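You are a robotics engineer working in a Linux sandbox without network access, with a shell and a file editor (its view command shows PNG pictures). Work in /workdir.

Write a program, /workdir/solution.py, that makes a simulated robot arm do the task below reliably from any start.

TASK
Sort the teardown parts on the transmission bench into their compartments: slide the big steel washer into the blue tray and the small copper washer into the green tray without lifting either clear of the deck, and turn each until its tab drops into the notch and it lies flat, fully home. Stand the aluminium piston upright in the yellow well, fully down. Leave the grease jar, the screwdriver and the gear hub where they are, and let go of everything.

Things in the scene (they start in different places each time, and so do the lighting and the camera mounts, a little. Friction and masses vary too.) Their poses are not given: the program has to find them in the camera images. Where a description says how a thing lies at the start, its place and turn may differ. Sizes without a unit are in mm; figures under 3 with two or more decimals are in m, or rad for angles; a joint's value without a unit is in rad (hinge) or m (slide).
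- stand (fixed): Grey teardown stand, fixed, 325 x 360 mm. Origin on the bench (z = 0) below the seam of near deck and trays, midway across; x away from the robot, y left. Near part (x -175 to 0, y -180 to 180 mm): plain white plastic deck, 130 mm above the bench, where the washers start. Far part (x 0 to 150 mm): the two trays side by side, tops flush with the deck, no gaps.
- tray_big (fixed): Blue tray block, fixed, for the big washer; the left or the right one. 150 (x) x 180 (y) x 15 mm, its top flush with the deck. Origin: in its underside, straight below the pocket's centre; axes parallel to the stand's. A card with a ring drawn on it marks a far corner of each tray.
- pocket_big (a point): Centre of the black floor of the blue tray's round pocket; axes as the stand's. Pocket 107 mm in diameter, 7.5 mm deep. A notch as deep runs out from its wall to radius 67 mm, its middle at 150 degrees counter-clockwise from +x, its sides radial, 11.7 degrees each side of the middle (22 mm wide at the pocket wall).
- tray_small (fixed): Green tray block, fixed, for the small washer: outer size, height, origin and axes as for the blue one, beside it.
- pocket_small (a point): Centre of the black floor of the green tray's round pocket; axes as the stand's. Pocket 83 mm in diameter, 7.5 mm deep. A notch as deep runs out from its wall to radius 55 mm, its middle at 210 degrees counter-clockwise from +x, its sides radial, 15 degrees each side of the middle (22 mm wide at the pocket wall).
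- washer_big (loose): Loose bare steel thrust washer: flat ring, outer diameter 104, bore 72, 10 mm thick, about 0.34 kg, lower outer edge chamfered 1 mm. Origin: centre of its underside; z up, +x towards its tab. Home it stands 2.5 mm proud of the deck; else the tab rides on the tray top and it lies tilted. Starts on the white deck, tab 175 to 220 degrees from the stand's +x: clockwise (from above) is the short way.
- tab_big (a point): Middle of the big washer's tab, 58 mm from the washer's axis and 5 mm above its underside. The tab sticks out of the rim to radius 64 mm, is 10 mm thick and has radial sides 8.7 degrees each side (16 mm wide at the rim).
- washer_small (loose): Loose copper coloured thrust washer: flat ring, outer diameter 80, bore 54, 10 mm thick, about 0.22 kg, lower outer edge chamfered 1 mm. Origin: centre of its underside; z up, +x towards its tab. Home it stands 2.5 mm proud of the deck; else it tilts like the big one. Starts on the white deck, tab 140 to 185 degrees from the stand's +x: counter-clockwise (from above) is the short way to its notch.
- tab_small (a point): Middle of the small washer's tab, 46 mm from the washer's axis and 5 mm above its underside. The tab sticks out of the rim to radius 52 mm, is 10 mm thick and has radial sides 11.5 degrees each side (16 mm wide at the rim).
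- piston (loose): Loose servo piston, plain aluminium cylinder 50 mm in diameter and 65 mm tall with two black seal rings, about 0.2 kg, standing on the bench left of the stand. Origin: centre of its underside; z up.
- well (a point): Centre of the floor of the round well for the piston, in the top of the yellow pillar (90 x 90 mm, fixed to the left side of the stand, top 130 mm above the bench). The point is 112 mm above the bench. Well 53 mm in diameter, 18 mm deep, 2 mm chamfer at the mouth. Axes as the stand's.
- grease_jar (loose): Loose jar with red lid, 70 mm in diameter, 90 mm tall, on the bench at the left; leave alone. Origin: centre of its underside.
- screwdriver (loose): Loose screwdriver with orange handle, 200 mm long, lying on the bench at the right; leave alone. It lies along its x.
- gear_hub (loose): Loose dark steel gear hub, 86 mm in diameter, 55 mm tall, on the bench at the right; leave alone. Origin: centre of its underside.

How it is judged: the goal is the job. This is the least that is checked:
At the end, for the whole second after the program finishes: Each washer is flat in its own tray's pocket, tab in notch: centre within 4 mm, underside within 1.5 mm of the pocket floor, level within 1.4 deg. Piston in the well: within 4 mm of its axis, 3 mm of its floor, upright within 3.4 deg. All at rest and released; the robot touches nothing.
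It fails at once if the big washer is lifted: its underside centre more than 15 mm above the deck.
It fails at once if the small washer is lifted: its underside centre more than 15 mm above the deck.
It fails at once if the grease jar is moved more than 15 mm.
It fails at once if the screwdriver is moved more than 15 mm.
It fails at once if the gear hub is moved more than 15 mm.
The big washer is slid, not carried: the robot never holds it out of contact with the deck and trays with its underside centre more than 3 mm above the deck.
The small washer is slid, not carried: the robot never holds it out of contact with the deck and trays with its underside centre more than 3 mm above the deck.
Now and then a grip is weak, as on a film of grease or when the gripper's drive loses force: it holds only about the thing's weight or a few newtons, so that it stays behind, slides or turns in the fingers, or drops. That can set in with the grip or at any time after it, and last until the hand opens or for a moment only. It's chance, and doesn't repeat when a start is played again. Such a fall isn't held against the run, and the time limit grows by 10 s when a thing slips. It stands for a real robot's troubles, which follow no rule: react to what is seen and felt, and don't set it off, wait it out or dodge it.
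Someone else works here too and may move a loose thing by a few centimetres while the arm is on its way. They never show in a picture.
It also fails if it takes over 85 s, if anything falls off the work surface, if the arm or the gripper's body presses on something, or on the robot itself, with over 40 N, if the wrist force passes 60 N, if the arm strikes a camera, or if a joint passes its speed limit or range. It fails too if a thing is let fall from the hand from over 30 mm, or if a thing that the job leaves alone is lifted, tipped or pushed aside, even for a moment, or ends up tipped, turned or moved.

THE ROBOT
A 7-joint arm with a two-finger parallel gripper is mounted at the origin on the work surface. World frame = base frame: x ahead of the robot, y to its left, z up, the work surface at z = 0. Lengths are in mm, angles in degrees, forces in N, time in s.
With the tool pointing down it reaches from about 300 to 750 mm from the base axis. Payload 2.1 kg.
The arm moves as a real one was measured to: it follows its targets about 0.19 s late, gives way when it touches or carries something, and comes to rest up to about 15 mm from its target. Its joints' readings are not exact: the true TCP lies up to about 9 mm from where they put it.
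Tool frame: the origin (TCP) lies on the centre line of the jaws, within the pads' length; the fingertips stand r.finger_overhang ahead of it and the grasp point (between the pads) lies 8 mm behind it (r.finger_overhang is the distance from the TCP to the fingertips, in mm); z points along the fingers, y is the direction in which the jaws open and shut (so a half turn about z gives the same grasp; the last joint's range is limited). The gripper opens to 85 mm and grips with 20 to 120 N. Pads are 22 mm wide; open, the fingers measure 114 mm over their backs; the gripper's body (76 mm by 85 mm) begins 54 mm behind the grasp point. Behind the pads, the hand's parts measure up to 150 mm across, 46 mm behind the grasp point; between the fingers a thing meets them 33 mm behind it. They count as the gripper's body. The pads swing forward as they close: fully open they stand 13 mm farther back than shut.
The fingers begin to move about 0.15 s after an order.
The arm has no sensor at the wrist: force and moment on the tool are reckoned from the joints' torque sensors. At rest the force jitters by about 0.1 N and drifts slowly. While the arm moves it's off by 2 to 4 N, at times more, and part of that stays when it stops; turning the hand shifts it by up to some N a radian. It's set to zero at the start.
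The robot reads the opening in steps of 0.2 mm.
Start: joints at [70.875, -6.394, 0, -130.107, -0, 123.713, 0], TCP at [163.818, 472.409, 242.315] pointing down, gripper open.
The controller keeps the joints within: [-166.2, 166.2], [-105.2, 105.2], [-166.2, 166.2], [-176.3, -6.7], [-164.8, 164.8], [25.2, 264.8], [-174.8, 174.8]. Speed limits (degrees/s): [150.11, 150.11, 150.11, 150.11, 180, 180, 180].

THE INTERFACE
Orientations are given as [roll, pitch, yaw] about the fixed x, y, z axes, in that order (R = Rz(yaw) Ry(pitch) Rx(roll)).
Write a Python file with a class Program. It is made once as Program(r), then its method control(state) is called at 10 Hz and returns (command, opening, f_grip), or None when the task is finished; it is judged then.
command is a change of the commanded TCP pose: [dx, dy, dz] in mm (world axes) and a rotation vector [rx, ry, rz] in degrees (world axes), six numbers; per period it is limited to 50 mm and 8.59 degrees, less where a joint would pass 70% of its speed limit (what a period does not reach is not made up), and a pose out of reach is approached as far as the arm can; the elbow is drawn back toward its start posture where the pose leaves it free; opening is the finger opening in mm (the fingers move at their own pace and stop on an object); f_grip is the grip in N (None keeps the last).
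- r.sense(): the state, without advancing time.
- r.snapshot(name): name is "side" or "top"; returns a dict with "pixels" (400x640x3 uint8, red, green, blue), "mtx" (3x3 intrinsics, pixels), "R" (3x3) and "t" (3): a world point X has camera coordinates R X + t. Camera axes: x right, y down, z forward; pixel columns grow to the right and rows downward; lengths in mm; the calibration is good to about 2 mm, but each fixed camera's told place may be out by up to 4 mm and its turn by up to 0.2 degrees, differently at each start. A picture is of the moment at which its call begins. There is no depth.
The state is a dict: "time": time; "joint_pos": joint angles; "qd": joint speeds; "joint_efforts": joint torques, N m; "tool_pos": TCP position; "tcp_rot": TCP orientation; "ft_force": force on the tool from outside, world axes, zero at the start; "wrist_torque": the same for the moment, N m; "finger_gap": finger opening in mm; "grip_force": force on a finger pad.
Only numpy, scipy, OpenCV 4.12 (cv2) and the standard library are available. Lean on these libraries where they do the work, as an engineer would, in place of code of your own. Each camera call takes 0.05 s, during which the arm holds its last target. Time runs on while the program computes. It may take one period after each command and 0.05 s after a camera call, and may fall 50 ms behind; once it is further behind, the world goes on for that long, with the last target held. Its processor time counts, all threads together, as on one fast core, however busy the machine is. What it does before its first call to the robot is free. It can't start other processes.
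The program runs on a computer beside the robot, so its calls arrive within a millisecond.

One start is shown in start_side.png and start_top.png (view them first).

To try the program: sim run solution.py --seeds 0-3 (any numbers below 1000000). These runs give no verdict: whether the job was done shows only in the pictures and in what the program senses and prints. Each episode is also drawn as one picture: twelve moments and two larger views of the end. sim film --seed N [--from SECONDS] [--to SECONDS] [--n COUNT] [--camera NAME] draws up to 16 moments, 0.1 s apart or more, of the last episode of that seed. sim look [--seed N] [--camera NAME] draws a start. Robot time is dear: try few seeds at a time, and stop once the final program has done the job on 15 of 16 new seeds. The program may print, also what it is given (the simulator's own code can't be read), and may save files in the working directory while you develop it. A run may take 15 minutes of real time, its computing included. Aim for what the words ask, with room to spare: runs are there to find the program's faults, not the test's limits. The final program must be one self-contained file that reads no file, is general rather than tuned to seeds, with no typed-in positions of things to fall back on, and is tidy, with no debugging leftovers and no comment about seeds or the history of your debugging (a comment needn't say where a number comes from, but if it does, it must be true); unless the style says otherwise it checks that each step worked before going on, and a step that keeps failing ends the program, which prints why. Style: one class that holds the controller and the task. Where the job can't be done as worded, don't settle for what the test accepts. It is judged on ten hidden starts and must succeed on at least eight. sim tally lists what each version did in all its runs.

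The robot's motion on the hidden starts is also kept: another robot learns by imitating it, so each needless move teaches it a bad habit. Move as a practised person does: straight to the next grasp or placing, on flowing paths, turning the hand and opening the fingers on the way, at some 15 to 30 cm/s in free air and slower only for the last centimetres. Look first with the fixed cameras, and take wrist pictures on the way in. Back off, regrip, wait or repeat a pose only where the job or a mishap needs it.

View /workdir/start_side.png

View /workdir/start_top.png

```bash
cd /workdir; ls -la; sim --help; sim run --help; sim look --help; sim film --help; nproc; python3 -c "import cv2,scipy,numpy;print(cv2.__version__,scipy.__version__,numpy.__version__)"; python3 -c "import matplotlib"
```

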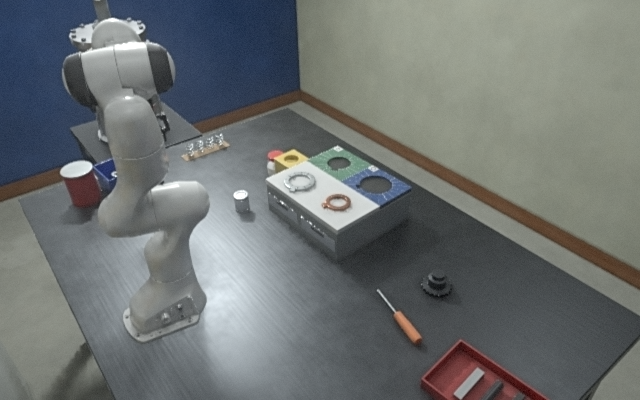

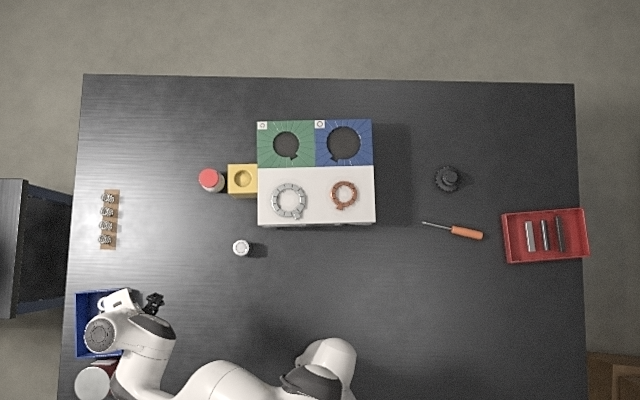

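```text
total 708
drwxr-xr-x  3 agent agent   4096 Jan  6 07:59 .
drwxr-xr-x 23 root  root    4096 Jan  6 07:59 ..
drwxr-xr-x  2 agent agent   4096 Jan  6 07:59 pics
-rw-r--r--  1 agent agent 346096 Jan  1  1970 start_side.png
-rw-r--r--  1 agent agent 361375 Jan  1  1970 start_top.png
usage: sim [-h] {run,look,film,tally} ...

positional arguments:
  {run,look,film,tally}

options:
  -h, --help            show this help message and exit
usage: sim run [-h] [--seeds SEEDS] [--film] program

positional arguments:
  program

options:
  -h, --help     show this help message and exit
  --seeds SEEDS
  --film
usage: sim look [-h] [--seed SEED] [--camera CAMERA]

options:
  -h, --help       show this help message and exit
  --seed SEED
  --camera CAMERA
usage: sim film [-h] [--seed SEED] [--from START] [--to STOP] [--n N]
                [--camera CAMERA]

options:
  -h, --help       show this help message and exit
  --seed SEED
  --from START
  --to STOP
  --n N
  --camera CAMERA
4
4.12.0 1.16.1 2.3.5
Traceback (most recent call last):
  File "<string>", line 1, in <module>
    import matplotlib
ModuleNotFoundError: No module named 'matplotlib'
```

```bash
cd /workdir; mkdir -p data; cat > grab.py <<'E'
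import numpy as np, pickle, time, os
class Program:
    def __init__(s,r):
        s.r=r
        d={'state':r.sense(),'top':[r.snapshot('top') for _ in range(3)],'side':[r.snapshot('side') for _ in range(3)]}
        n=len(os.listdir('data'))
        pickle.dump(d,open('data/g%02d.pkl'%n,'wb'))
        print(n,r.finger_overhang,[a for a in dir(r) if a[0]!='_'])
        if n==0: print(d['state'])
        for c in('top','side'):
            q=d[c][0];print(q['mtx'].round(1).tolist(),(-q['R'].T@q['t']).round(1),q['R'].round(3).tolist())
    def control(s,st): return None
E
sim run grab.py --seeds 0-7; ls pics data; sim tally
```

```text
seed 0: ran (1.6 s)
  peaks (forces smoothed over 0.04 s; joint_speed as a share of its limit): {'wrist_N': 0.05, 'joint_speed': 0.0}
  printed:
    0 11.0 ['PlanningError', 'finger_overhang', 'sense', 'snapshot']
    {'time': 0.0, 'joint_pos': array([ 7.08746233e+01, -6.28482580e+00,  4.90099136e-04, -1.30132615e+02,
           -1.74422930e-06,  1.23721980e+02,  4.81182855e-04]), 'qd': array([-0.1924102 , -0.0913155 , -0.20508352, -0.01897143,  0.0749738 ,
            0.3264973 ,  0.00877013]), 'joint_efforts': array([ -0.05391562, -26.95495595,  -0.11120201,  23.1423439 ,
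             0.66196141,   2.4620298 ,   0.07979939]), 'tool_pos': array([163.71298408, 472.11123543, 241.17393824]), 'tcp_rot': array([1.79999944e+02, 1.25809442e-01, 7.08746301e+01]), 'ft_force': array([0., 0., 0.]), 'wrist_torque': array([-0.00224233, -0.00145042, -0.00337282]), 'grip_force': 0.0, 'finger_gap': 85.491}
    [[494.1, 0.0, 325.3], [0.0, 494.1, 199.8], [0.0, 0.0, 1.0]] [ 313.9    2.4 1630.3] [[-0.006, -1.0, 0.001], [-0.99, 0.006, -0.14], [0.14, -0.002, -0.99]]
    [[496.5, 0.0, 323.6], [0.0, 496.5, 199.2], [0.0, 0.0, 1.0]] [ -239.6 -1034.5  1019.8] [[0.805, -0.594, 0.009], [-0.338, -0.47, -0.815], [0.488, 0.653, -0.579]]
seed 1: ran (1.6 s)
  peaks (forces smoothed over 0.04 s; joint_speed as a share of its limit): {'wrist_N': 0.05, 'joint_speed': 0.0}
  printed:
    3 11.0 ['PlanningError', 'finger_overhang', 'sense', 'snapshot']
    [[494.1, 0.0, 325.3], [0.0, 494.1, 199.8], [0.0, 0.0, 1.0]] [ 298.9   12.3 1653. ] [[-0.02, -1.0, -0.004], [-0.989, 0.02, -0.147], [0.147, 0.001, -0.989]]
    [[496.5, 0.0, 323.6], [0.0, 496.5, 199.2], [0.0, 0.0, 1.0]] [ -240.1 -1019.9  1034. ] [[0.792, -0.61, -0.022], [-0.372, -0.454, -0.81], [0.484, 0.649, -0.587]]
seed 2: ran (1.6 s)
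  peaks (forces smoothed over 0.04 s; joint_speed as a share of its limit): {'wrist_N': 0.05, 'joint_speed': 0.0}
  printed:
    2 11.0 ['PlanningError', 'finger_overhang', 'sense', 'snapshot']
    [[494.1, 0.0, 325.3], [0.0, 494.1, 199.8], [0.0, 0.0, 1.0]] [ 308.5   30.2 1656.1] [[0.015, -1.0, 0.021], [-0.99, -0.018, -0.143], [0.144, -0.019, -0.989]]
    [[496.5, 0.0, 323.6], [0.0, 496.5, 199.2], [0.0, 0.0, 1.0]] [ -244.4 -1017.2  1055.4] [[0.794, -0.608, 0.01], [-0.356, -0.478, -0.803], [0.493, 0.634, -0.595]]
seed 3: ran (1.6 s)
  peaks (forces smoothed over 0.04 s; joint_speed as a share of its limit): {'wrist_N': 0.05, 'joint_speed': 0.0}
  printed:
    1 11.0 ['PlanningError', 'finger_overhang', 'sense', 'snapshot']
    [[494.1, 0.0, 325.3], [0.0, 494.1, 199.8], [0.0, 0.0, 1.0]] [ 321.8   13.2 1657.4] [[0.023, -1.0, -0.005], [-0.992, -0.022, -0.121], [0.121, 0.008, -0.993]]
    [[496.5, 0.0, 323.6], [0.0, 496.5, 199.2], [0.0, 0.0, 1.0]] [ -260.  -1012.5  1019.6] [[0.795, -0.606, 0.01], [-0.345, -0.466, -0.815], [0.499, 0.644, -0.58]]
seed 4: ran (1.6 s)
  peaks (forces smoothed over 0.04 s; joint_speed as a share of its limit): {'wrist_N': 0.05, 'joint_speed': 0.0}
  printed:
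    5 11.0 ['PlanningError', 'finger_overhang', 'sense', 'snapshot']
    [[494.1, 0.0, 325.3], [0.0, 494.1, 199.8], [0.0, 0.0, 1.0]] [ 2.9950e+02 -6.0000e-01  1.6572e+03] [[0.013, -1.0, -0.009], [-0.989, -0.012, -0.148], [0.148, 0.011, -0.989]]
    [[496.5, 0.0, 323.6], [0.0, 496.5, 199.2], [0.0, 0.0, 1.0]] [ -224.4 -1046.4  1048.5] [[0.82, -0.573, 0.001], [-0.339, -0.486, -0.806], [0.462, 0.66, -0.592]]
seed 5: ran (1.6 s)
  peaks (forces smoothed over 0.04 s; joint_speed as a share of its limit): {'wrist_N': 0.05, 'joint_speed': 0.0}
  printed:
    6 11.0 ['PlanningError', 'finger_overhang', 'sense', 'snapshot']
    [[494.1, 0.0, 325.3], [0.0, 494.1, 199.8], [0.0, 0.0, 1.0]] [ 307.8   24.7 1644.3] [[-0.015, -1.0, 0.012], [-0.99, 0.013, -0.137], [0.137, -0.014, -0.991]]
    [[496.5, 0.0, 323.6], [0.0, 496.5, 199.2], [0.0, 0.0, 1.0]] [ -256.  -1023.   1038.4] [[0.788, -0.616, -0.022], [-0.369, -0.443, -0.817], [0.493, 0.652, -0.576]]
seed 6: ran (1.6 s)
  peaks (forces smoothed over 0.04 s; joint_speed as a share of its limit): {'wrist_N': 0.05, 'joint_speed': 0.0}
  printed:
    4 11.0 ['PlanningError', 'finger_overhang', 'sense', 'snapshot']
    [[494.1, 0.0, 325.3], [0.0, 494.1, 199.8], [0.0, 0.0, 1.0]] [ 335.8   -1.7 1645.3] [[0.012, -1.0, 0.003], [-0.992, -0.012, -0.128], [0.128, -0.001, -0.992]]
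    [[496.5, 0.0, 323.6], [0.0, 496.5, 199.2], [0.0, 0.0, 1.0]] [ -238.6 -1035.8  1031.5] [[0.816, -0.578, 0.025], [-0.317, -0.483, -0.816], [0.483, 0.658, -0.577]]
seed 7: ran (1.6 s)
  peaks (forces smoothed over 0.04 s; joint_speed as a share of its limit): {'wrist_N': 0.05, 'joint_speed': 0.0}
  printed:
    7 11.0 ['PlanningError', 'finger_overhang', 'sense', 'snapshot']
    [[494.1, 0.0, 325.3], [0.0, 494.1, 199.8], [0.0, 0.0, 1.0]] [ 296.2    3.9 1636.5] [[0.029, -1.0, -0.008], [-0.988, -0.027, -0.149], [0.149, 0.012, -0.989]]
    [[496.5, 0.0, 323.6], [0.0, 496.5, 199.2], [0.0, 0.0, 1.0]] [ -257.6 -1039.8  1039.1] [[0.798, -0.602, -0.024], [-0.369, -0.458, -0.809], [0.476, 0.655, -0.587]]
8 run
data:
g00.pkl
g01.pkl
g02.pkl
g03.pkl
g04.pkl
g05.pkl
g06.pkl
g07.pkl

pics:
version 1, grab.py: 8 runs, on seeds 0-7; peak wrist force 0 N, highest fall 0 mm, largest shift of a thing to be left alone 0 mm
The program as it stands hasn't run.
```

```bash
cd /workdir; cat > rect.py <<'E'
import numpy as np,cv2,pickle,sys
def rect(c,z,x0,x1,y0,y1,res):
    X,Y=np.meshgrid(np.arange(x1,x0,-res),np.arange(y1,y0,-res),indexing='ij')
    P=np.stack([X,Y,np.full_like(X,z)],-1)@c['R'].T+c['t']
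    u=P@c['mtx'].T
    return cv2.remap(c['pixels'],(u[...,0]/u[...,2]).astype('f4'),(u[...,1]/u[...,2]).astype('f4'),cv2.INTER_CUBIC)
if __name__=='__main__':
  for cam in('top','side'):
    ims=[]
    for i in range(8):
        d=pickle.load(open('data/g%02d.pkl'%i,'rb'))
        ims.append(rect(d[cam][0],130.,280,760,-250,450,1.0))
    cv2.imwrite('pics/r_%s.png'%cam,np.vstack([np.hstack(ims[i:i+2]) for i in(0,2,4,6)])[...,::-1])
  d=pickle.load(open('data/g00.pkl','rb'))
  a=cv2.resize(d['top'][0]['pixels'][105:270,185:385],None,fx=6,fy=6,interpolation=cv2.INTER_NEAREST)
  b=cv2.resize(d['side'][0]['pixels'][120:265,220:420],None,fx=6,fy=6,interpolation=cv2.INTER_NEAREST)
  cv2.imwrite('pics/z.png',np.vstack([a,b])[...,::-1])
E
python3 rect.py
```

View /workdir/pics/r_top.png

View /workdir/pics/z.png

View /workdir/pics/r_side.png

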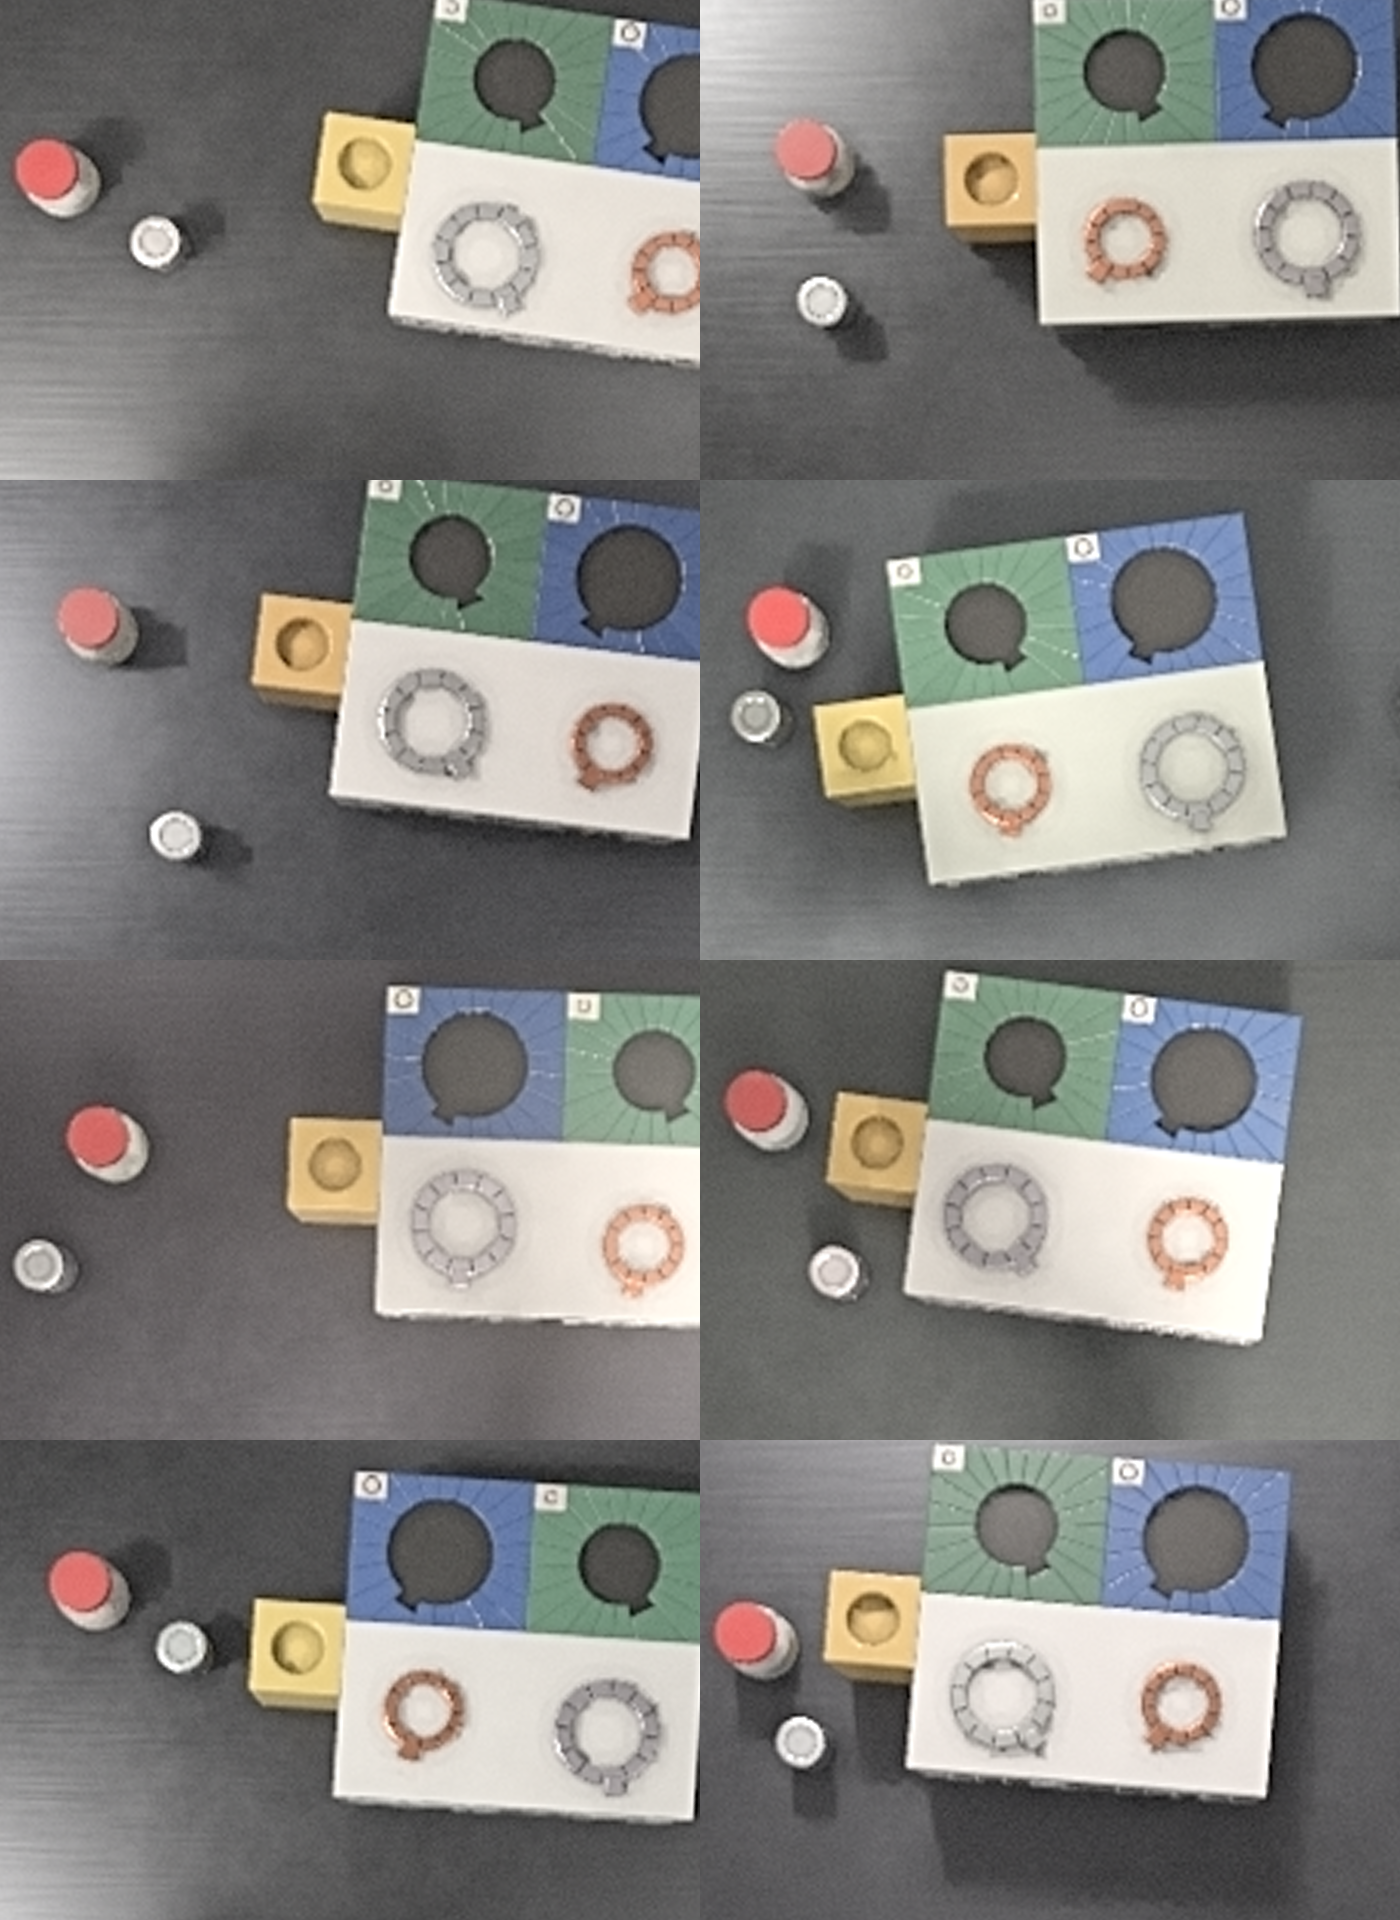

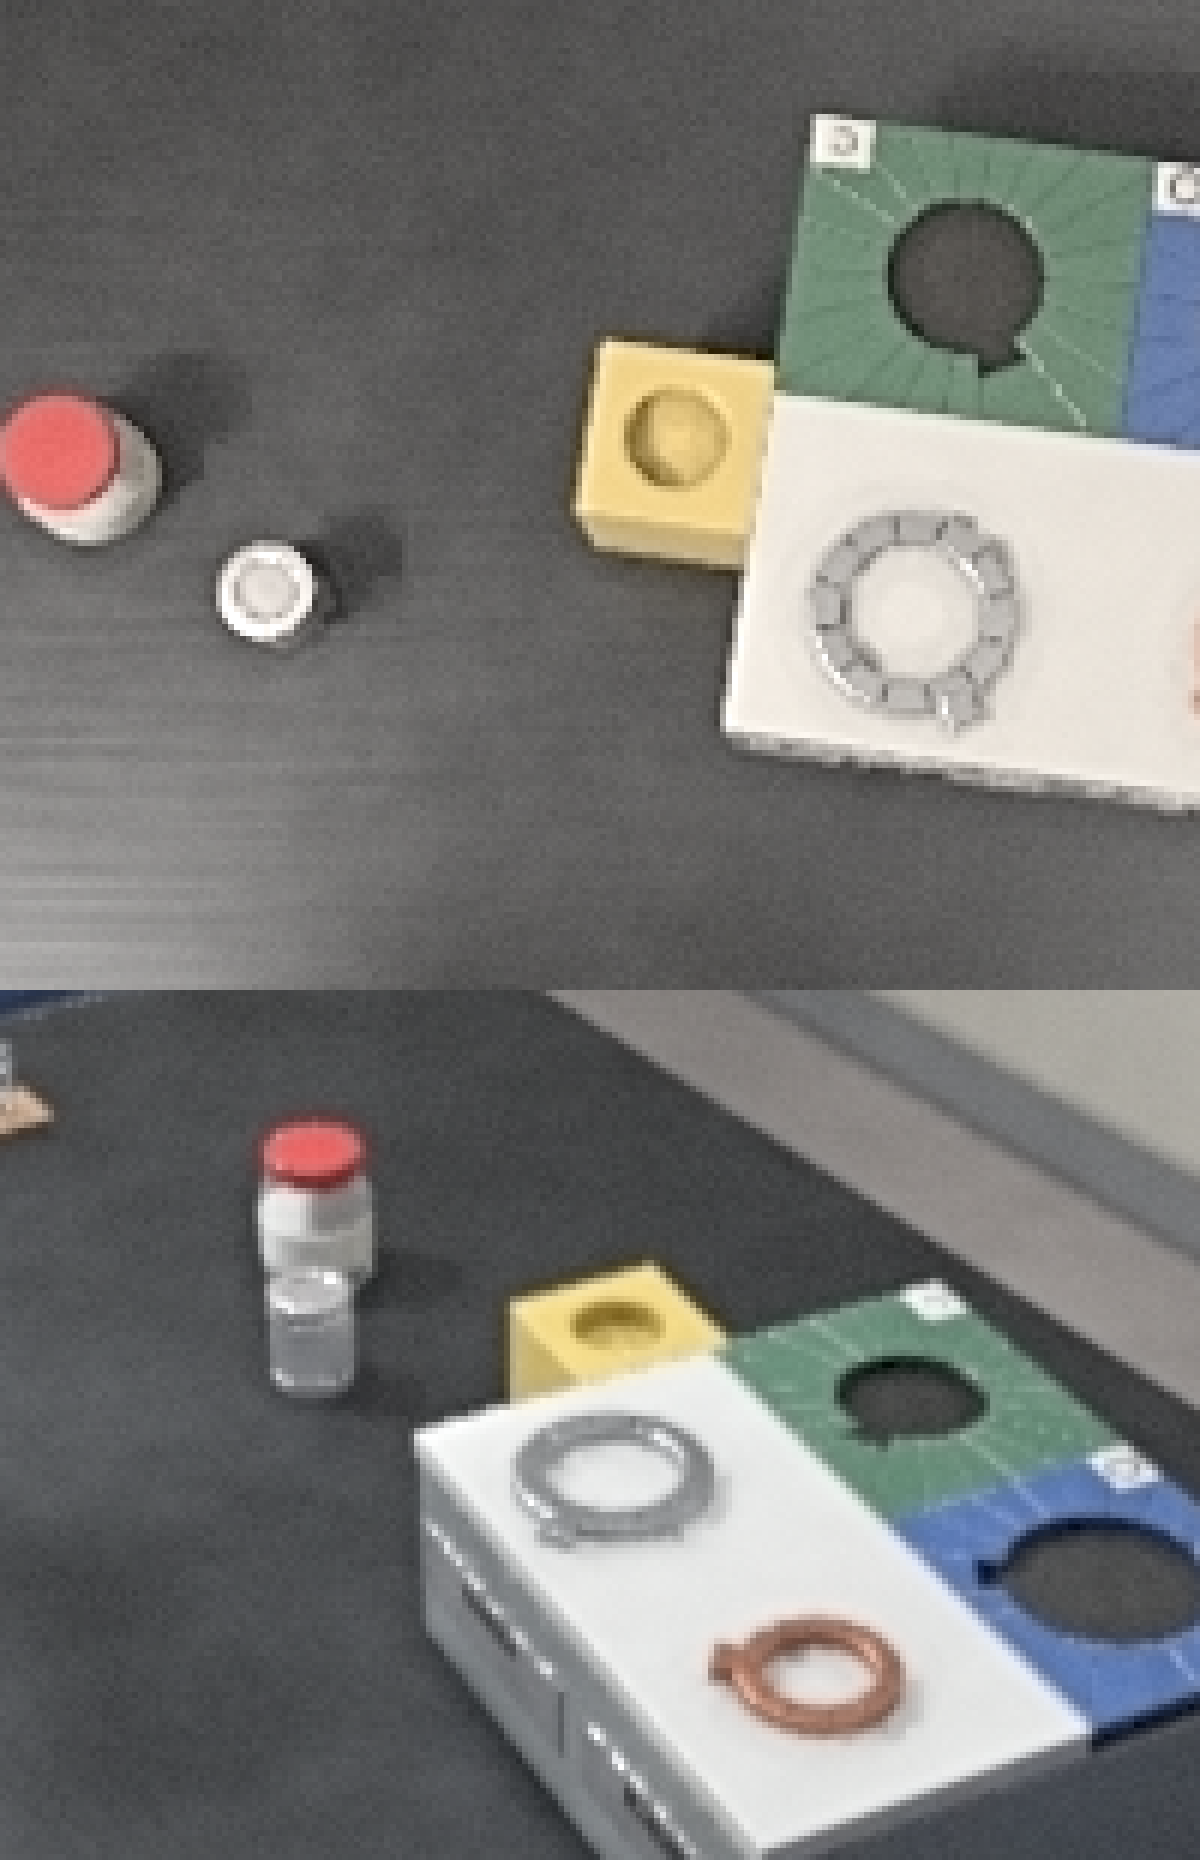

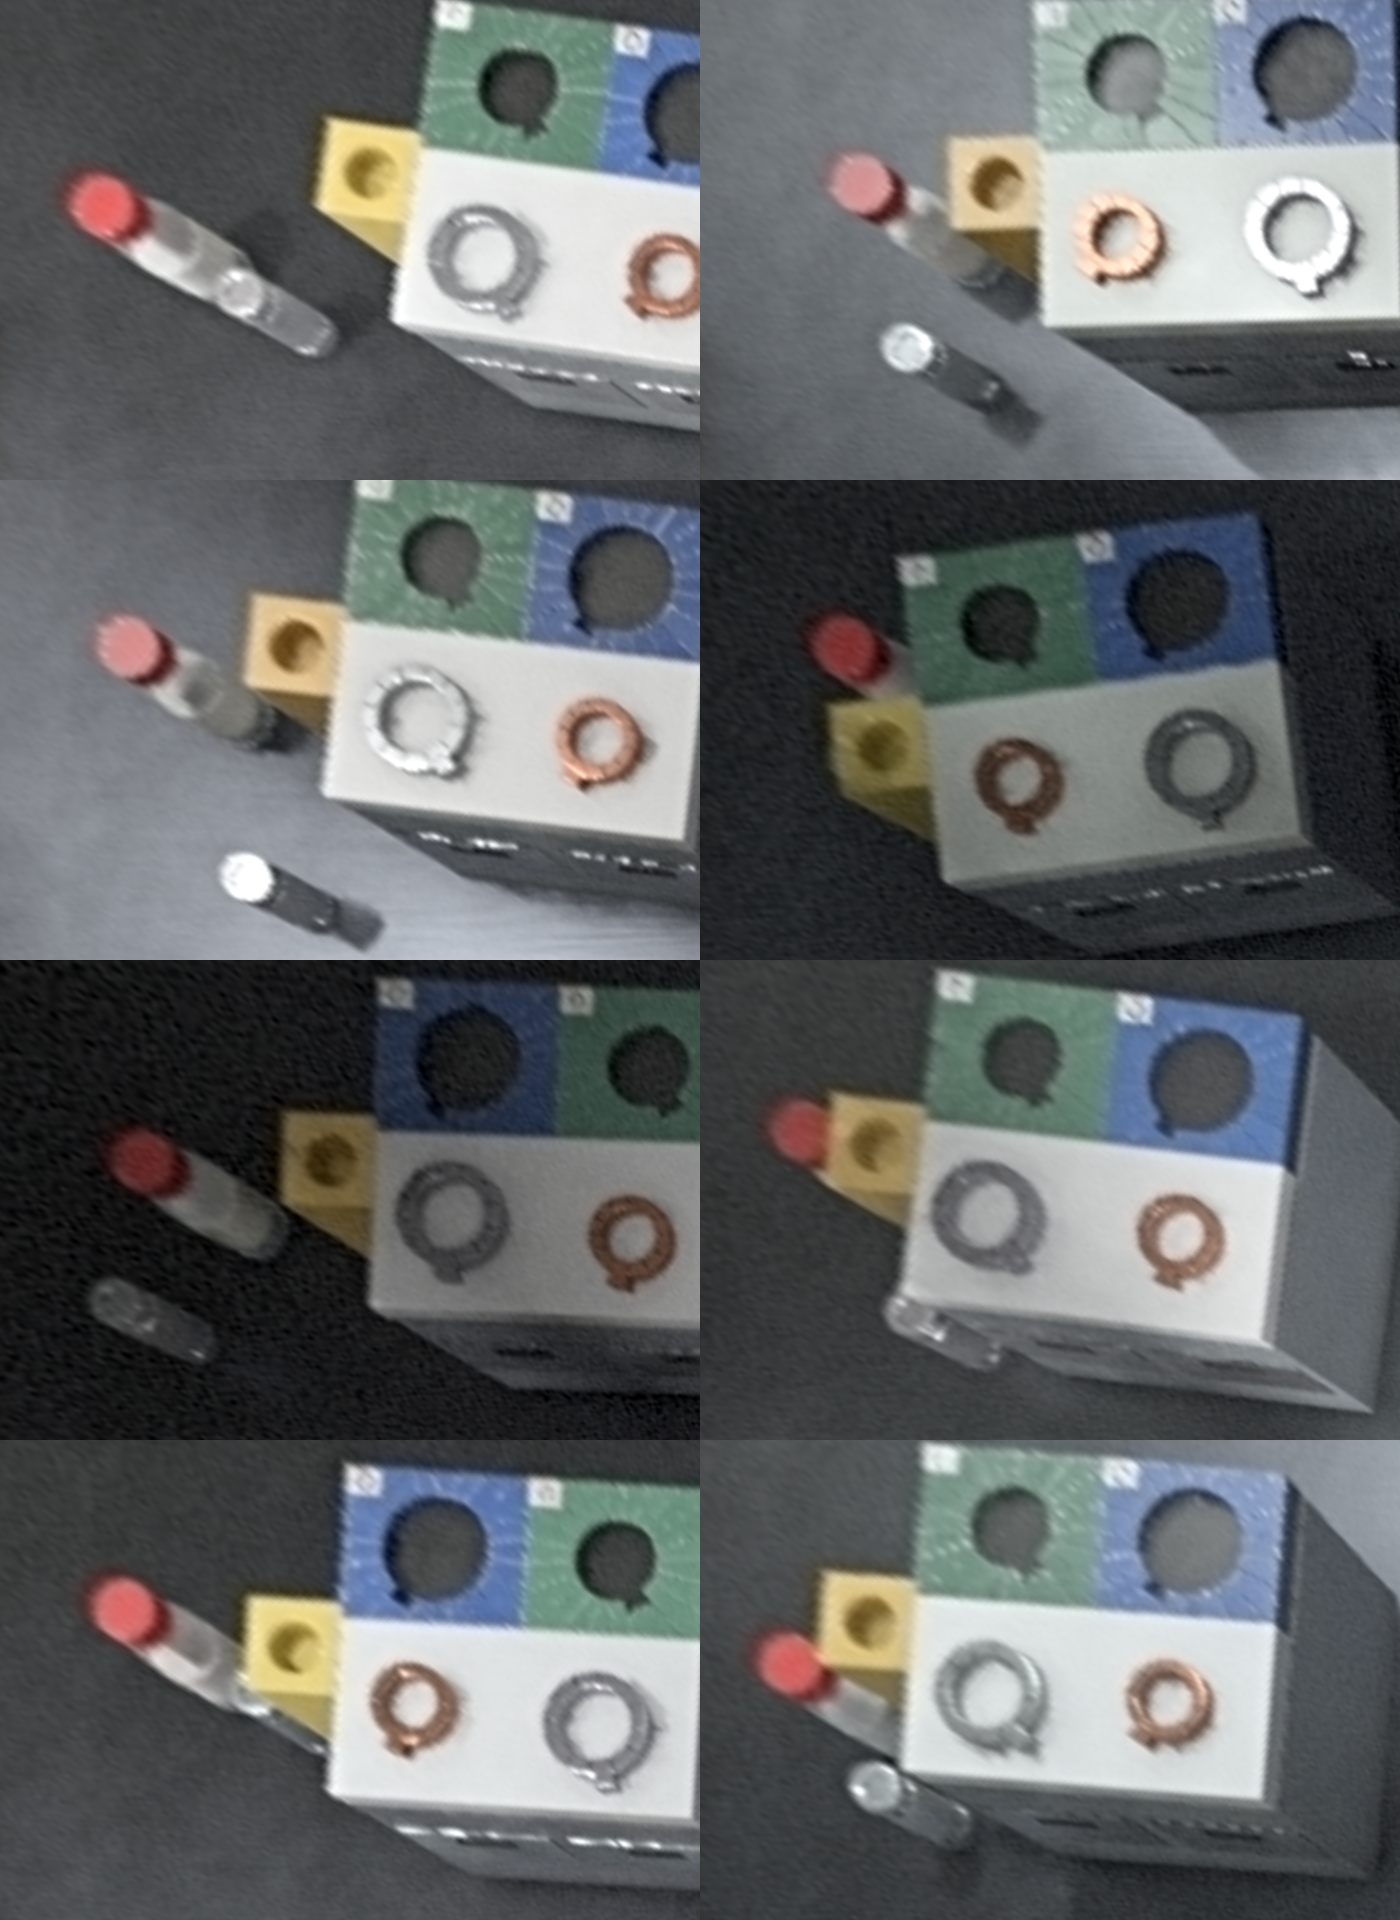

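```bash
cd /workdir; cat > v1.py <<'E'
import numpy as np,cv2,pickle,time
from scipy.optimize import least_squares
def rot2(a): return np.array([[np.cos(a),-np.sin(a)],[np.sin(a),np.cos(a)]])
def project(c,P):
    u=(P@c['R'].T+c['t'])@c['mtx'].T
    return u[...,:2]/u[...,2:]
def sample(c,xy,z):
    u=project(c,np.concatenate([xy,np.full(xy.shape[:-1]+(1,),z)],-1)).astype('f4')
    return cv2.remap(c['pixels'].astype('f4'),u[...,0],u[...,1],cv2.INTER_CUBIC)
def grid(c,ctr,half,res):
    a=np.arange(-half[0],half[0]+.1,res);b=np.arange(-half[1],half[1]+.1,res)
    return np.stack(np.meshgrid(a+ctr[0],b+ctr[1],indexing='ij'),-1)
def seg(a,b,n=None):
    a,b=np.array(a,float),np.array(b,float);L=np.linalg.norm(b-a);d=(b-a)/L
    s=np.arange(6,L-5,4.)[:,None];return np.hstack([a+s*d,np.tile([d[1],-d[0]],(len(s),1))])
def circ(r):
    a=np.linspace(0,2*np.pi,60,endpoint=False);n=np.stack([np.cos(a),np.sin(a)],1);return np.hstack([r*n,n])
def fit(c,model,z,pose,reaches,turn=True):
    pose=np.array(pose,float)
    for reach in reaches:
        R=rot2(pose[2]);p=model[:,:2]@R.T;n=model[:,2:]@R.T
        s=np.arange(-reach-1.5,reach+1.6,.5)
        I=sample(c,pose[:2]+p[:,None]+s[None,:,None]*n[:,None],z)
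        g=np.linalg.norm(I[:,6:]-I[:,:-6],axis=2);g=cv2.GaussianBlur(g,(7,1),1.5)
        d=s[3:-3][g.argmax(1)]
        A=np.column_stack([n,(p[:,0]*n[:,1]-p[:,1]*n[:,0])*turn,np.ones(len(p))])
        w=np.ones(len(p))
        for k in range(8):
            x=np.linalg.lstsq(A*w[:,None],d*w,rcond=None)[0];e=d-A@x;w=1/np.sqrt(1+(e/1.)**2)
        pose+=x[:3]
    return pose,x[3],np.mean(abs(e)<1.5)
DECK=np.vstack([seg((0,-180),(0,180)),seg((150,180),(-175,180)),seg((-175,180),(-175,-180)),seg((-175,-180),(150,-180)),seg((150,-180),(150,140))])
if __name__=='__main__':
  tiles=[]
  for i in range(8):
    d=pickle.load(open('data/g%02d.pkl'%i,'rb'));c=d['top'][0]
    G=grid(c,(600,0),(300,500),2.5);I=sample(c,G,130.)
    hsv=cv2.cvtColor(np.clip(I,0,255).astype('u1'),cv2.COLOR_RGB2HSV)
    cs=[]
    for lo,hi in((50,90),(100,125),(12,35)):
        m=cv2.inRange(hsv,(lo,50,40),(hi,255,255));m=cv2.morphologyEx(m,cv2.MORPH_OPEN,np.ones((3,3)))
        n,l,st,_=cv2.connectedComponentsWithStats(m);k=1+st[1:,4].argmax()
        r=cv2.minAreaRect(G[l==k].astype('f4'));cs.append(np.array(r[0]))
    v=cs[0]-cs[1];sg=np.sign(v[1]);v*=sg;a=np.arctan2(-v[0],v[1]);o=(cs[0]+cs[1])/2-rot2(a)@[75,0]
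    out=''
    for cam in('top','side'):
        c=d[cam][0]
        p,b,q=fit(c,DECK,130.,[*o,a],(12,6,4));R=rot2(p[2])
        print(i,cam,p[:2].round(1),np.degrees(p[2]).round(2),round(b,2),round(q,2),end=' | ')
        for r,y in((41.5,90*sg),(53.5,-90*sg)):
            pp,b,q=fit(c,circ(r),130.,[*(p[:2]+R@[75,y]),p[2]],(5,3),False);print(((pp[:2]-p[:2])@R).round(1),round(b,1),round(q,2),end=' ')
        sq=np.vstack([seg((45,-45),(45,45)),seg((45,45),(-45,45)),seg((-45,45),(-45,-45))])
        for m in(sq,circ(28)):
            pp,b,q=fit(c,m,130.,[*(p[:2]+R@[-30,225]),p[2]],(6,4,3),False);print(((pp[:2]-p[:2])@R).round(1),round(b,1),round(q,2),end=' ')
        print()
        if cam=='top':
            G=grid(c,(-20,40),(190,260),1.)[::-1,::-1];tiles.append(sample(c,G@R.T+p[:2],130.))
  cv2.imwrite('pics/a.png',cv2.resize(np.clip(np.mean(tiles,0),0,255).astype('u1')[...,::-1],None,fx=2,fy=2))
E
python3 v1.py
```

View /workdir/pics/a.png

```text
0 top [ 574.6 -127.2] 0.38 -0.14 0.32 | [74.9 90.6] 0.1 0.4 [ 78.9 -93.5] 0.3 0.45 [-34.2 218.1] -0.6 0.55 [-26.6 228.3] 0.1 0.43 
0 side [ 572.2 -130.8] -0.33 0.89 0.27 | [71.9 90. ] 2.3 0.58 [ 74.7 -91.1] 0.6 0.35 [-28.4 219.1] -1.4 0.47 [-27.2 225.6] -0.4 0.4 
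1 top [ 597.9 -123.2] 24.68 -0.01 0.29 | [73.8 88.7] -0.8 0.52 [ 74.2 -84.8] 0.0 0.5 [-33.2 223. ] 0.2 0.3 [-29.7 230.3] 2.6 0.68 
1 side [ 603.2 -126.6] 24.04 0.13 0.27 | [77.6 87.3] 1.2 0.45 [ 75.  -90.6] -0.7 0.38 [-32.6 225.3] -0.3 0.3 [-23.7 231. ] 1.4 0.43 
2 top [ 593.8 -114. ] -7.01 0.95 0.68 | [72.8 91.7] 0.1 0.45 [ 75.3 -93.4] -0.7 0.3 [-29.4 224.4] 0.6 0.67 [-24.5 226.5] 0.4 0.52 
2 side [ 592.6 -111.2] -6.89 1.69 0.51 | [73.  92.1] 1.0 0.3 [ 77.2 -89.1] 1.3 0.52 [-29.9 228.6] 1.2 0.68 [-28.  236.5] -0.6 0.53 
3 top [575.1  52.9] -1.36 -0.32 0.31 | [78.1 89. ] 1.1 0.35 [ 72.  -89.5] 0.1 0.32 [-26.3 231.8] -0.4 0.38 [-35.4 219.9] 0.0 0.62 
3 side [574.8  62.2] -2.78 -1.05 0.32 | [76.1 91.2] 1.0 0.4 [ 70.3 -85.7] -1.9 0.8 [-25.6 228.1] -1.2 0.42 [-20.5 224. ] -0.1 0.53 
Traceback (most recent call last):
  File "/workdir/v1.py", line 42, in <module>
    n,l,st,_=cv2.connectedComponentsWithStats(m);k=1+st[1:,4].argmax()
                                                     ~~~~~~~~~~~~~~~^^
ValueError: attempt to get argmax of an empty sequence
```

```text
The path /workdir/pics/a.png does not exist. Please provide a valid path.
```

```bash
cd /workdir; cat > v2.py <<'E'
from v1 import *
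T=[]
for i in range(8):
    d=pickle.load(open('data/g%02d.pkl'%i,'rb'));c=d['top'][0]
    G=grid(c,(580,50),(300,550),2.5)[::-1,::-1];I=cv2.GaussianBlur(sample(c,G,130.),(0,0),1.)
    r,g,b=I.transpose(2,0,1)
    M=np.stack([np.minimum(r,g)-b,g-np.maximum(r,b),b-np.maximum(r,g)],-1)
    print(np.percentile(M,[50,90,99.5],axis=(0,1)).T.round().tolist())
    T.append(np.hstack([I,M*5]))
cv2.imwrite('pics/a.png',np.clip(np.hstack([np.vstack(T[:4]),np.vstack(T[4:])]),0,255).astype('u1')[...,::-1])
E
python3 v2.py
```

View /workdir/pics/a.png

```text
[[1.0, 7.0, 69.0], [-1.0, -1.0, 22.0], [-2.0, -1.0, 42.0]]
[[1.0, 10.0, 55.0], [-1.0, -0.0, 22.0], [-1.0, -1.0, 42.0]]
[[-2.0, 6.0, 55.0], [-2.0, -1.0, 20.0], [1.0, 3.0, 36.0]]
[[-1.0, 12.0, 67.0], [0.0, 1.0, 27.0], [-1.0, -0.0, 44.0]]
[[-1.0, 8.0, 55.0], [-4.0, -3.0, 22.0], [-3.0, -2.0, 30.0]]
[[3.0, 7.0, 53.0], [1.0, 1.0, 24.0], [-4.0, -3.0, 41.0]]
[[-0.0, 6.0, 68.0], [-1.0, -0.0, 23.0], [-0.0, 0.0, 45.0]]
[[-2.0, 5.0, 58.0], [-2.0, -1.0, 17.0], [1.0, 1.0, 41.0]]
```

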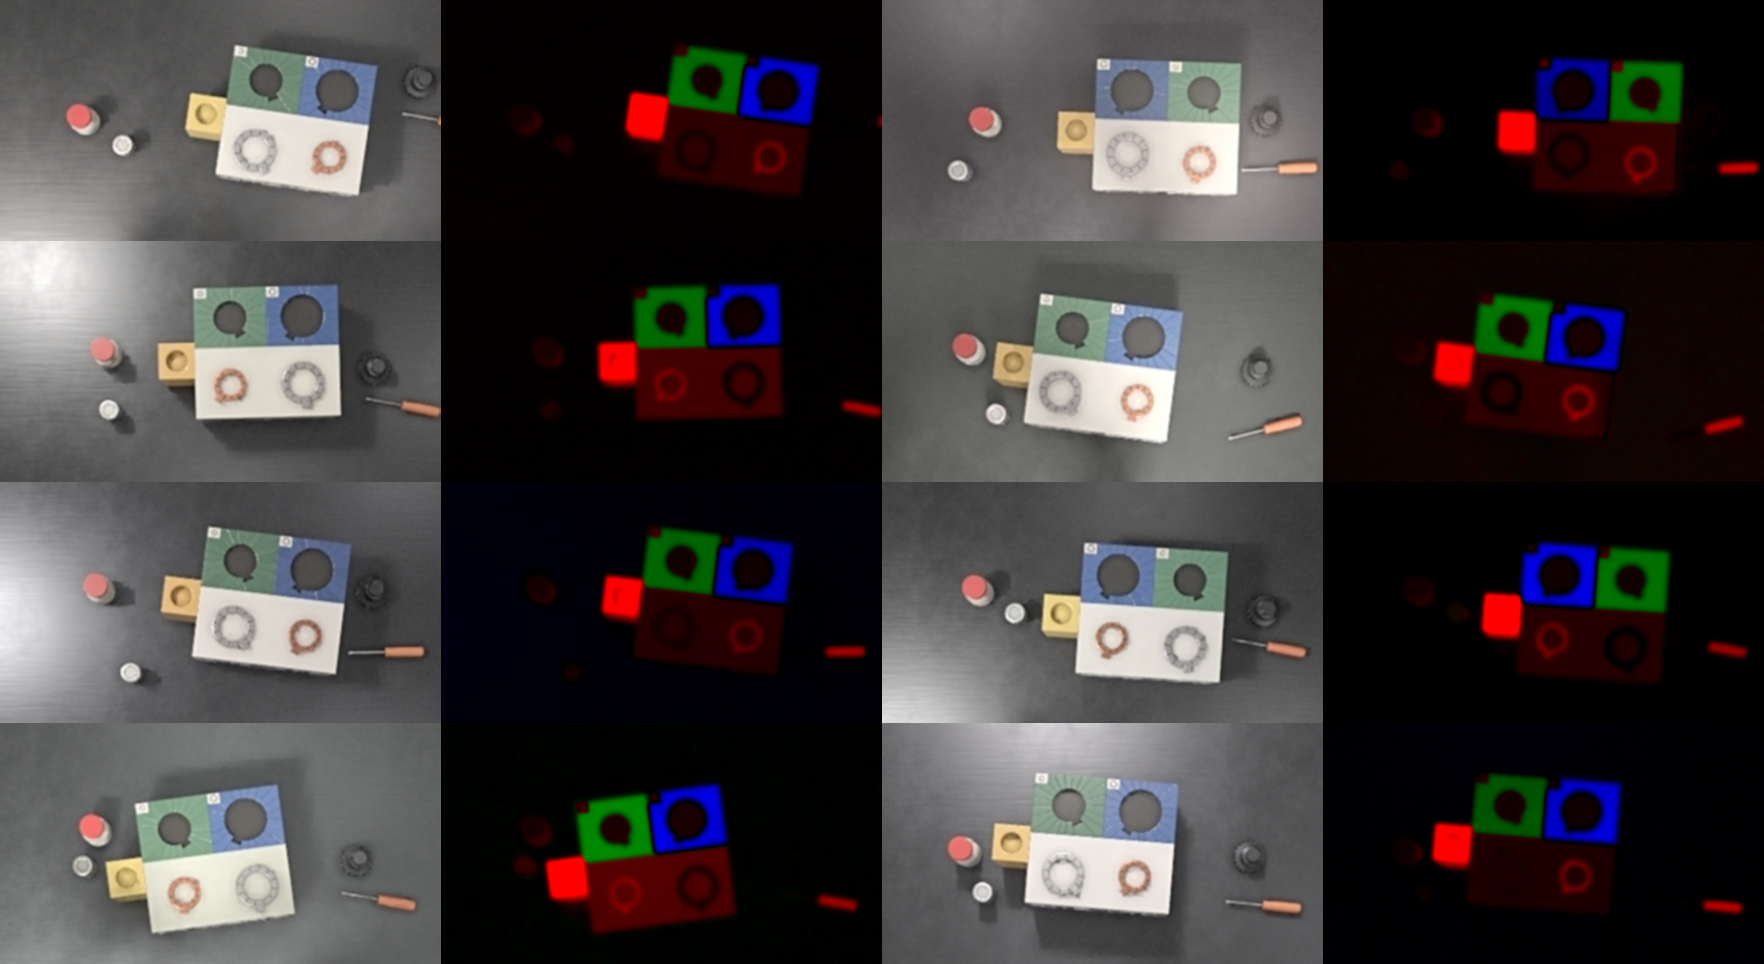

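```bash
cd /workdir; python3 - <<'E'
s=open('v1.py').read()
a=s.index("    hsv=");b=s.index("        n,l,st")
s=s[:a]+"""    r,g,b=cv2.GaussianBlur(I,(0,0),1.).transpose(2,0,1)
    cs=[]
    for M in(g-np.maximum(r,b),b-np.maximum(r,g)):
        m=(M>.5*np.percentile(M,99.5)).astype('u1')
"""+s[b:]
open('v1.py','w').write(s)
E
python3 v1.py
```

View /workdir/pics/a.png

```text
0 top [ 593.7 -142.2] -8.47 0.47 0.93 | [74.6 90.2] -0.4 0.88 [ 74.8 -89.8] -0.2 0.93 [-30.  226.6] 0.4 1.0 [-30.7 225.9] -1.6 0.98 
0 side [ 586.9 -145.9] -8.31 1.13 0.85 | [73.8 89.9] -2.2 0.8 [ 73.7 -90.2] -1.5 0.88 [-30.4 226.3] 1.7 0.97 [-32.4 222.3] -2.8 0.85 
1 top [616.3 -66. ] 1.44 0.98 0.96 | [75.5 90.1] -0.3 0.92 [ 75.5 -90. ] -0.0 0.92 [-29.4 226.8] 0.1 1.0 [-29.6 226. ] -1.2 0.93 
1 side [613.  -66.9] 1.63 0.09 0.68 | [75.1 88.7] -0.3 0.85 [ 75.3 -90.3] -1.1 0.72 [-29.5 222.1] 0.9 0.82 [-31.1 221.1] -2.4 0.88 
2 top [598.  -80.2] -7.03 0.92 0.96 | [75.3 90.3] -0.2 0.92 [ 75.7 -90.1] -0.3 0.95 [-29.6 226.2] 0.6 1.0 [-30.1 226.1] -1.4 0.9 
2 side [597.6 -72.5] -6.81 2.14 0.64 | [75.6 91.1] -0.6 0.77 [ 75.7 -89.8] -0.6 0.82 [-29.8 225.4] 1.5 0.95 [-31.  224.5] -2.5 0.8 
3 top [554.4  65.9] 7.71 0.55 0.87 | [74.8 89.9] -0.5 0.92 [ 74.8 -89.8] -0.3 0.95 [-29.5 226. ] 0.6 1.0 [-30.1 225.3] -1.8 0.98 
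3 side [555.6  51.9] 7.71 0.61 0.75 | [73.4 89. ] -1.6 0.75 [ 73.7 -89.1] -2.3 0.8 [-30.6 226.1] 0.3 0.53 [-32.  220.9] -2.7 0.85 
4 top [ 577.4 -111.7] -2.06 0.84 0.85 | [ 75.3 -89.6] -0.1 0.93 [75.2 90.2] -0.0 0.95 [-29.6 226.6] 0.4 0.98 [-30.  226.1] -1.3 0.88 
4 side [ 582.  -105.7] -2.04 1.33 0.72 | [ 75.1 -89.7] -0.5 0.75 [76.7 91.2] -0.8 0.57 [-29.3 226.3] 1.1 0.67 [-31.1 223.7] -2.7 0.87 
5 top [578.2  45.6] -7.43 0.27 0.83 | [74.4 89.7] -0.5 0.92 [ 74.7 -90.1] -0.3 0.93 [-29.6 226.1] 0.2 0.98 [-29.9 225.5] -1.4 0.88 
5 side [576.9  47.4] -7.06 1.31 0.76 | [74.9 91. ] -1.2 0.75 [ 74.8 -89.8] -1.2 0.68 [-29.2 226.4] 0.5 0.77 [-29.7 224.1] -1.6 0.77 
6 top [567.7 -74.6] -3.91 0.44 0.87 | [ 74.9 -89.5] -0.5 0.92 [74.8 90.3] -0.2 0.97 [-29.7 226.3] 0.4 0.98 [-30.5 225.6] -1.5 1.0 
6 side [570.4 -70.7] -3.54 2.19 0.7 | [ 74.9 -90.1] -1.4 0.8 [75.5 90.5] -0.8 0.8 [-29.6 226.7] 2.6 0.93 [-31.7 224.5] -2.7 0.87 
7 top [593.  50.] -4.66 0.49 0.81 | [75.4 90.3] 0.3 0.92 [ 75.7 -89.6] 0.2 0.97 [-29.7 226.1] 0.4 1.0 [-30.3 225.6] -1.4 0.85 
7 side [590.6  55.4] -4.44 1.19 0.81 | [75.6 90.3] -0.7 0.65 [ 75.9 -89.8] -0.5 0.83 [-29.  226.2] 1.5 0.78 [-30.2 222.9] -2.6 0.85
```

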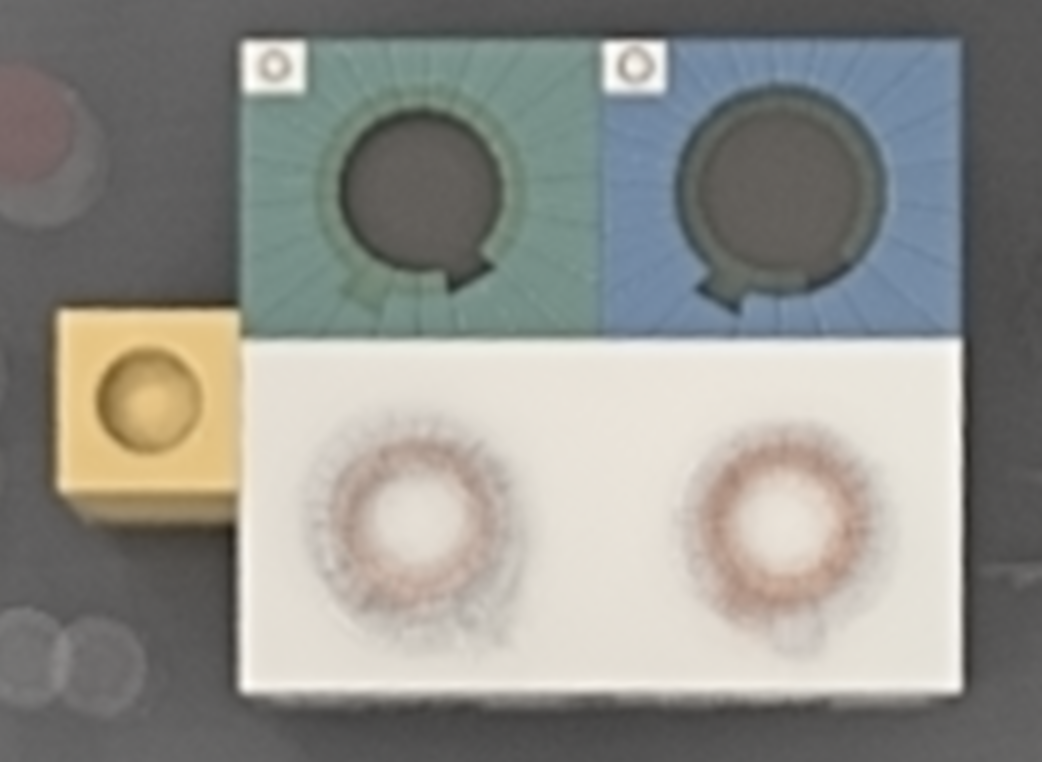

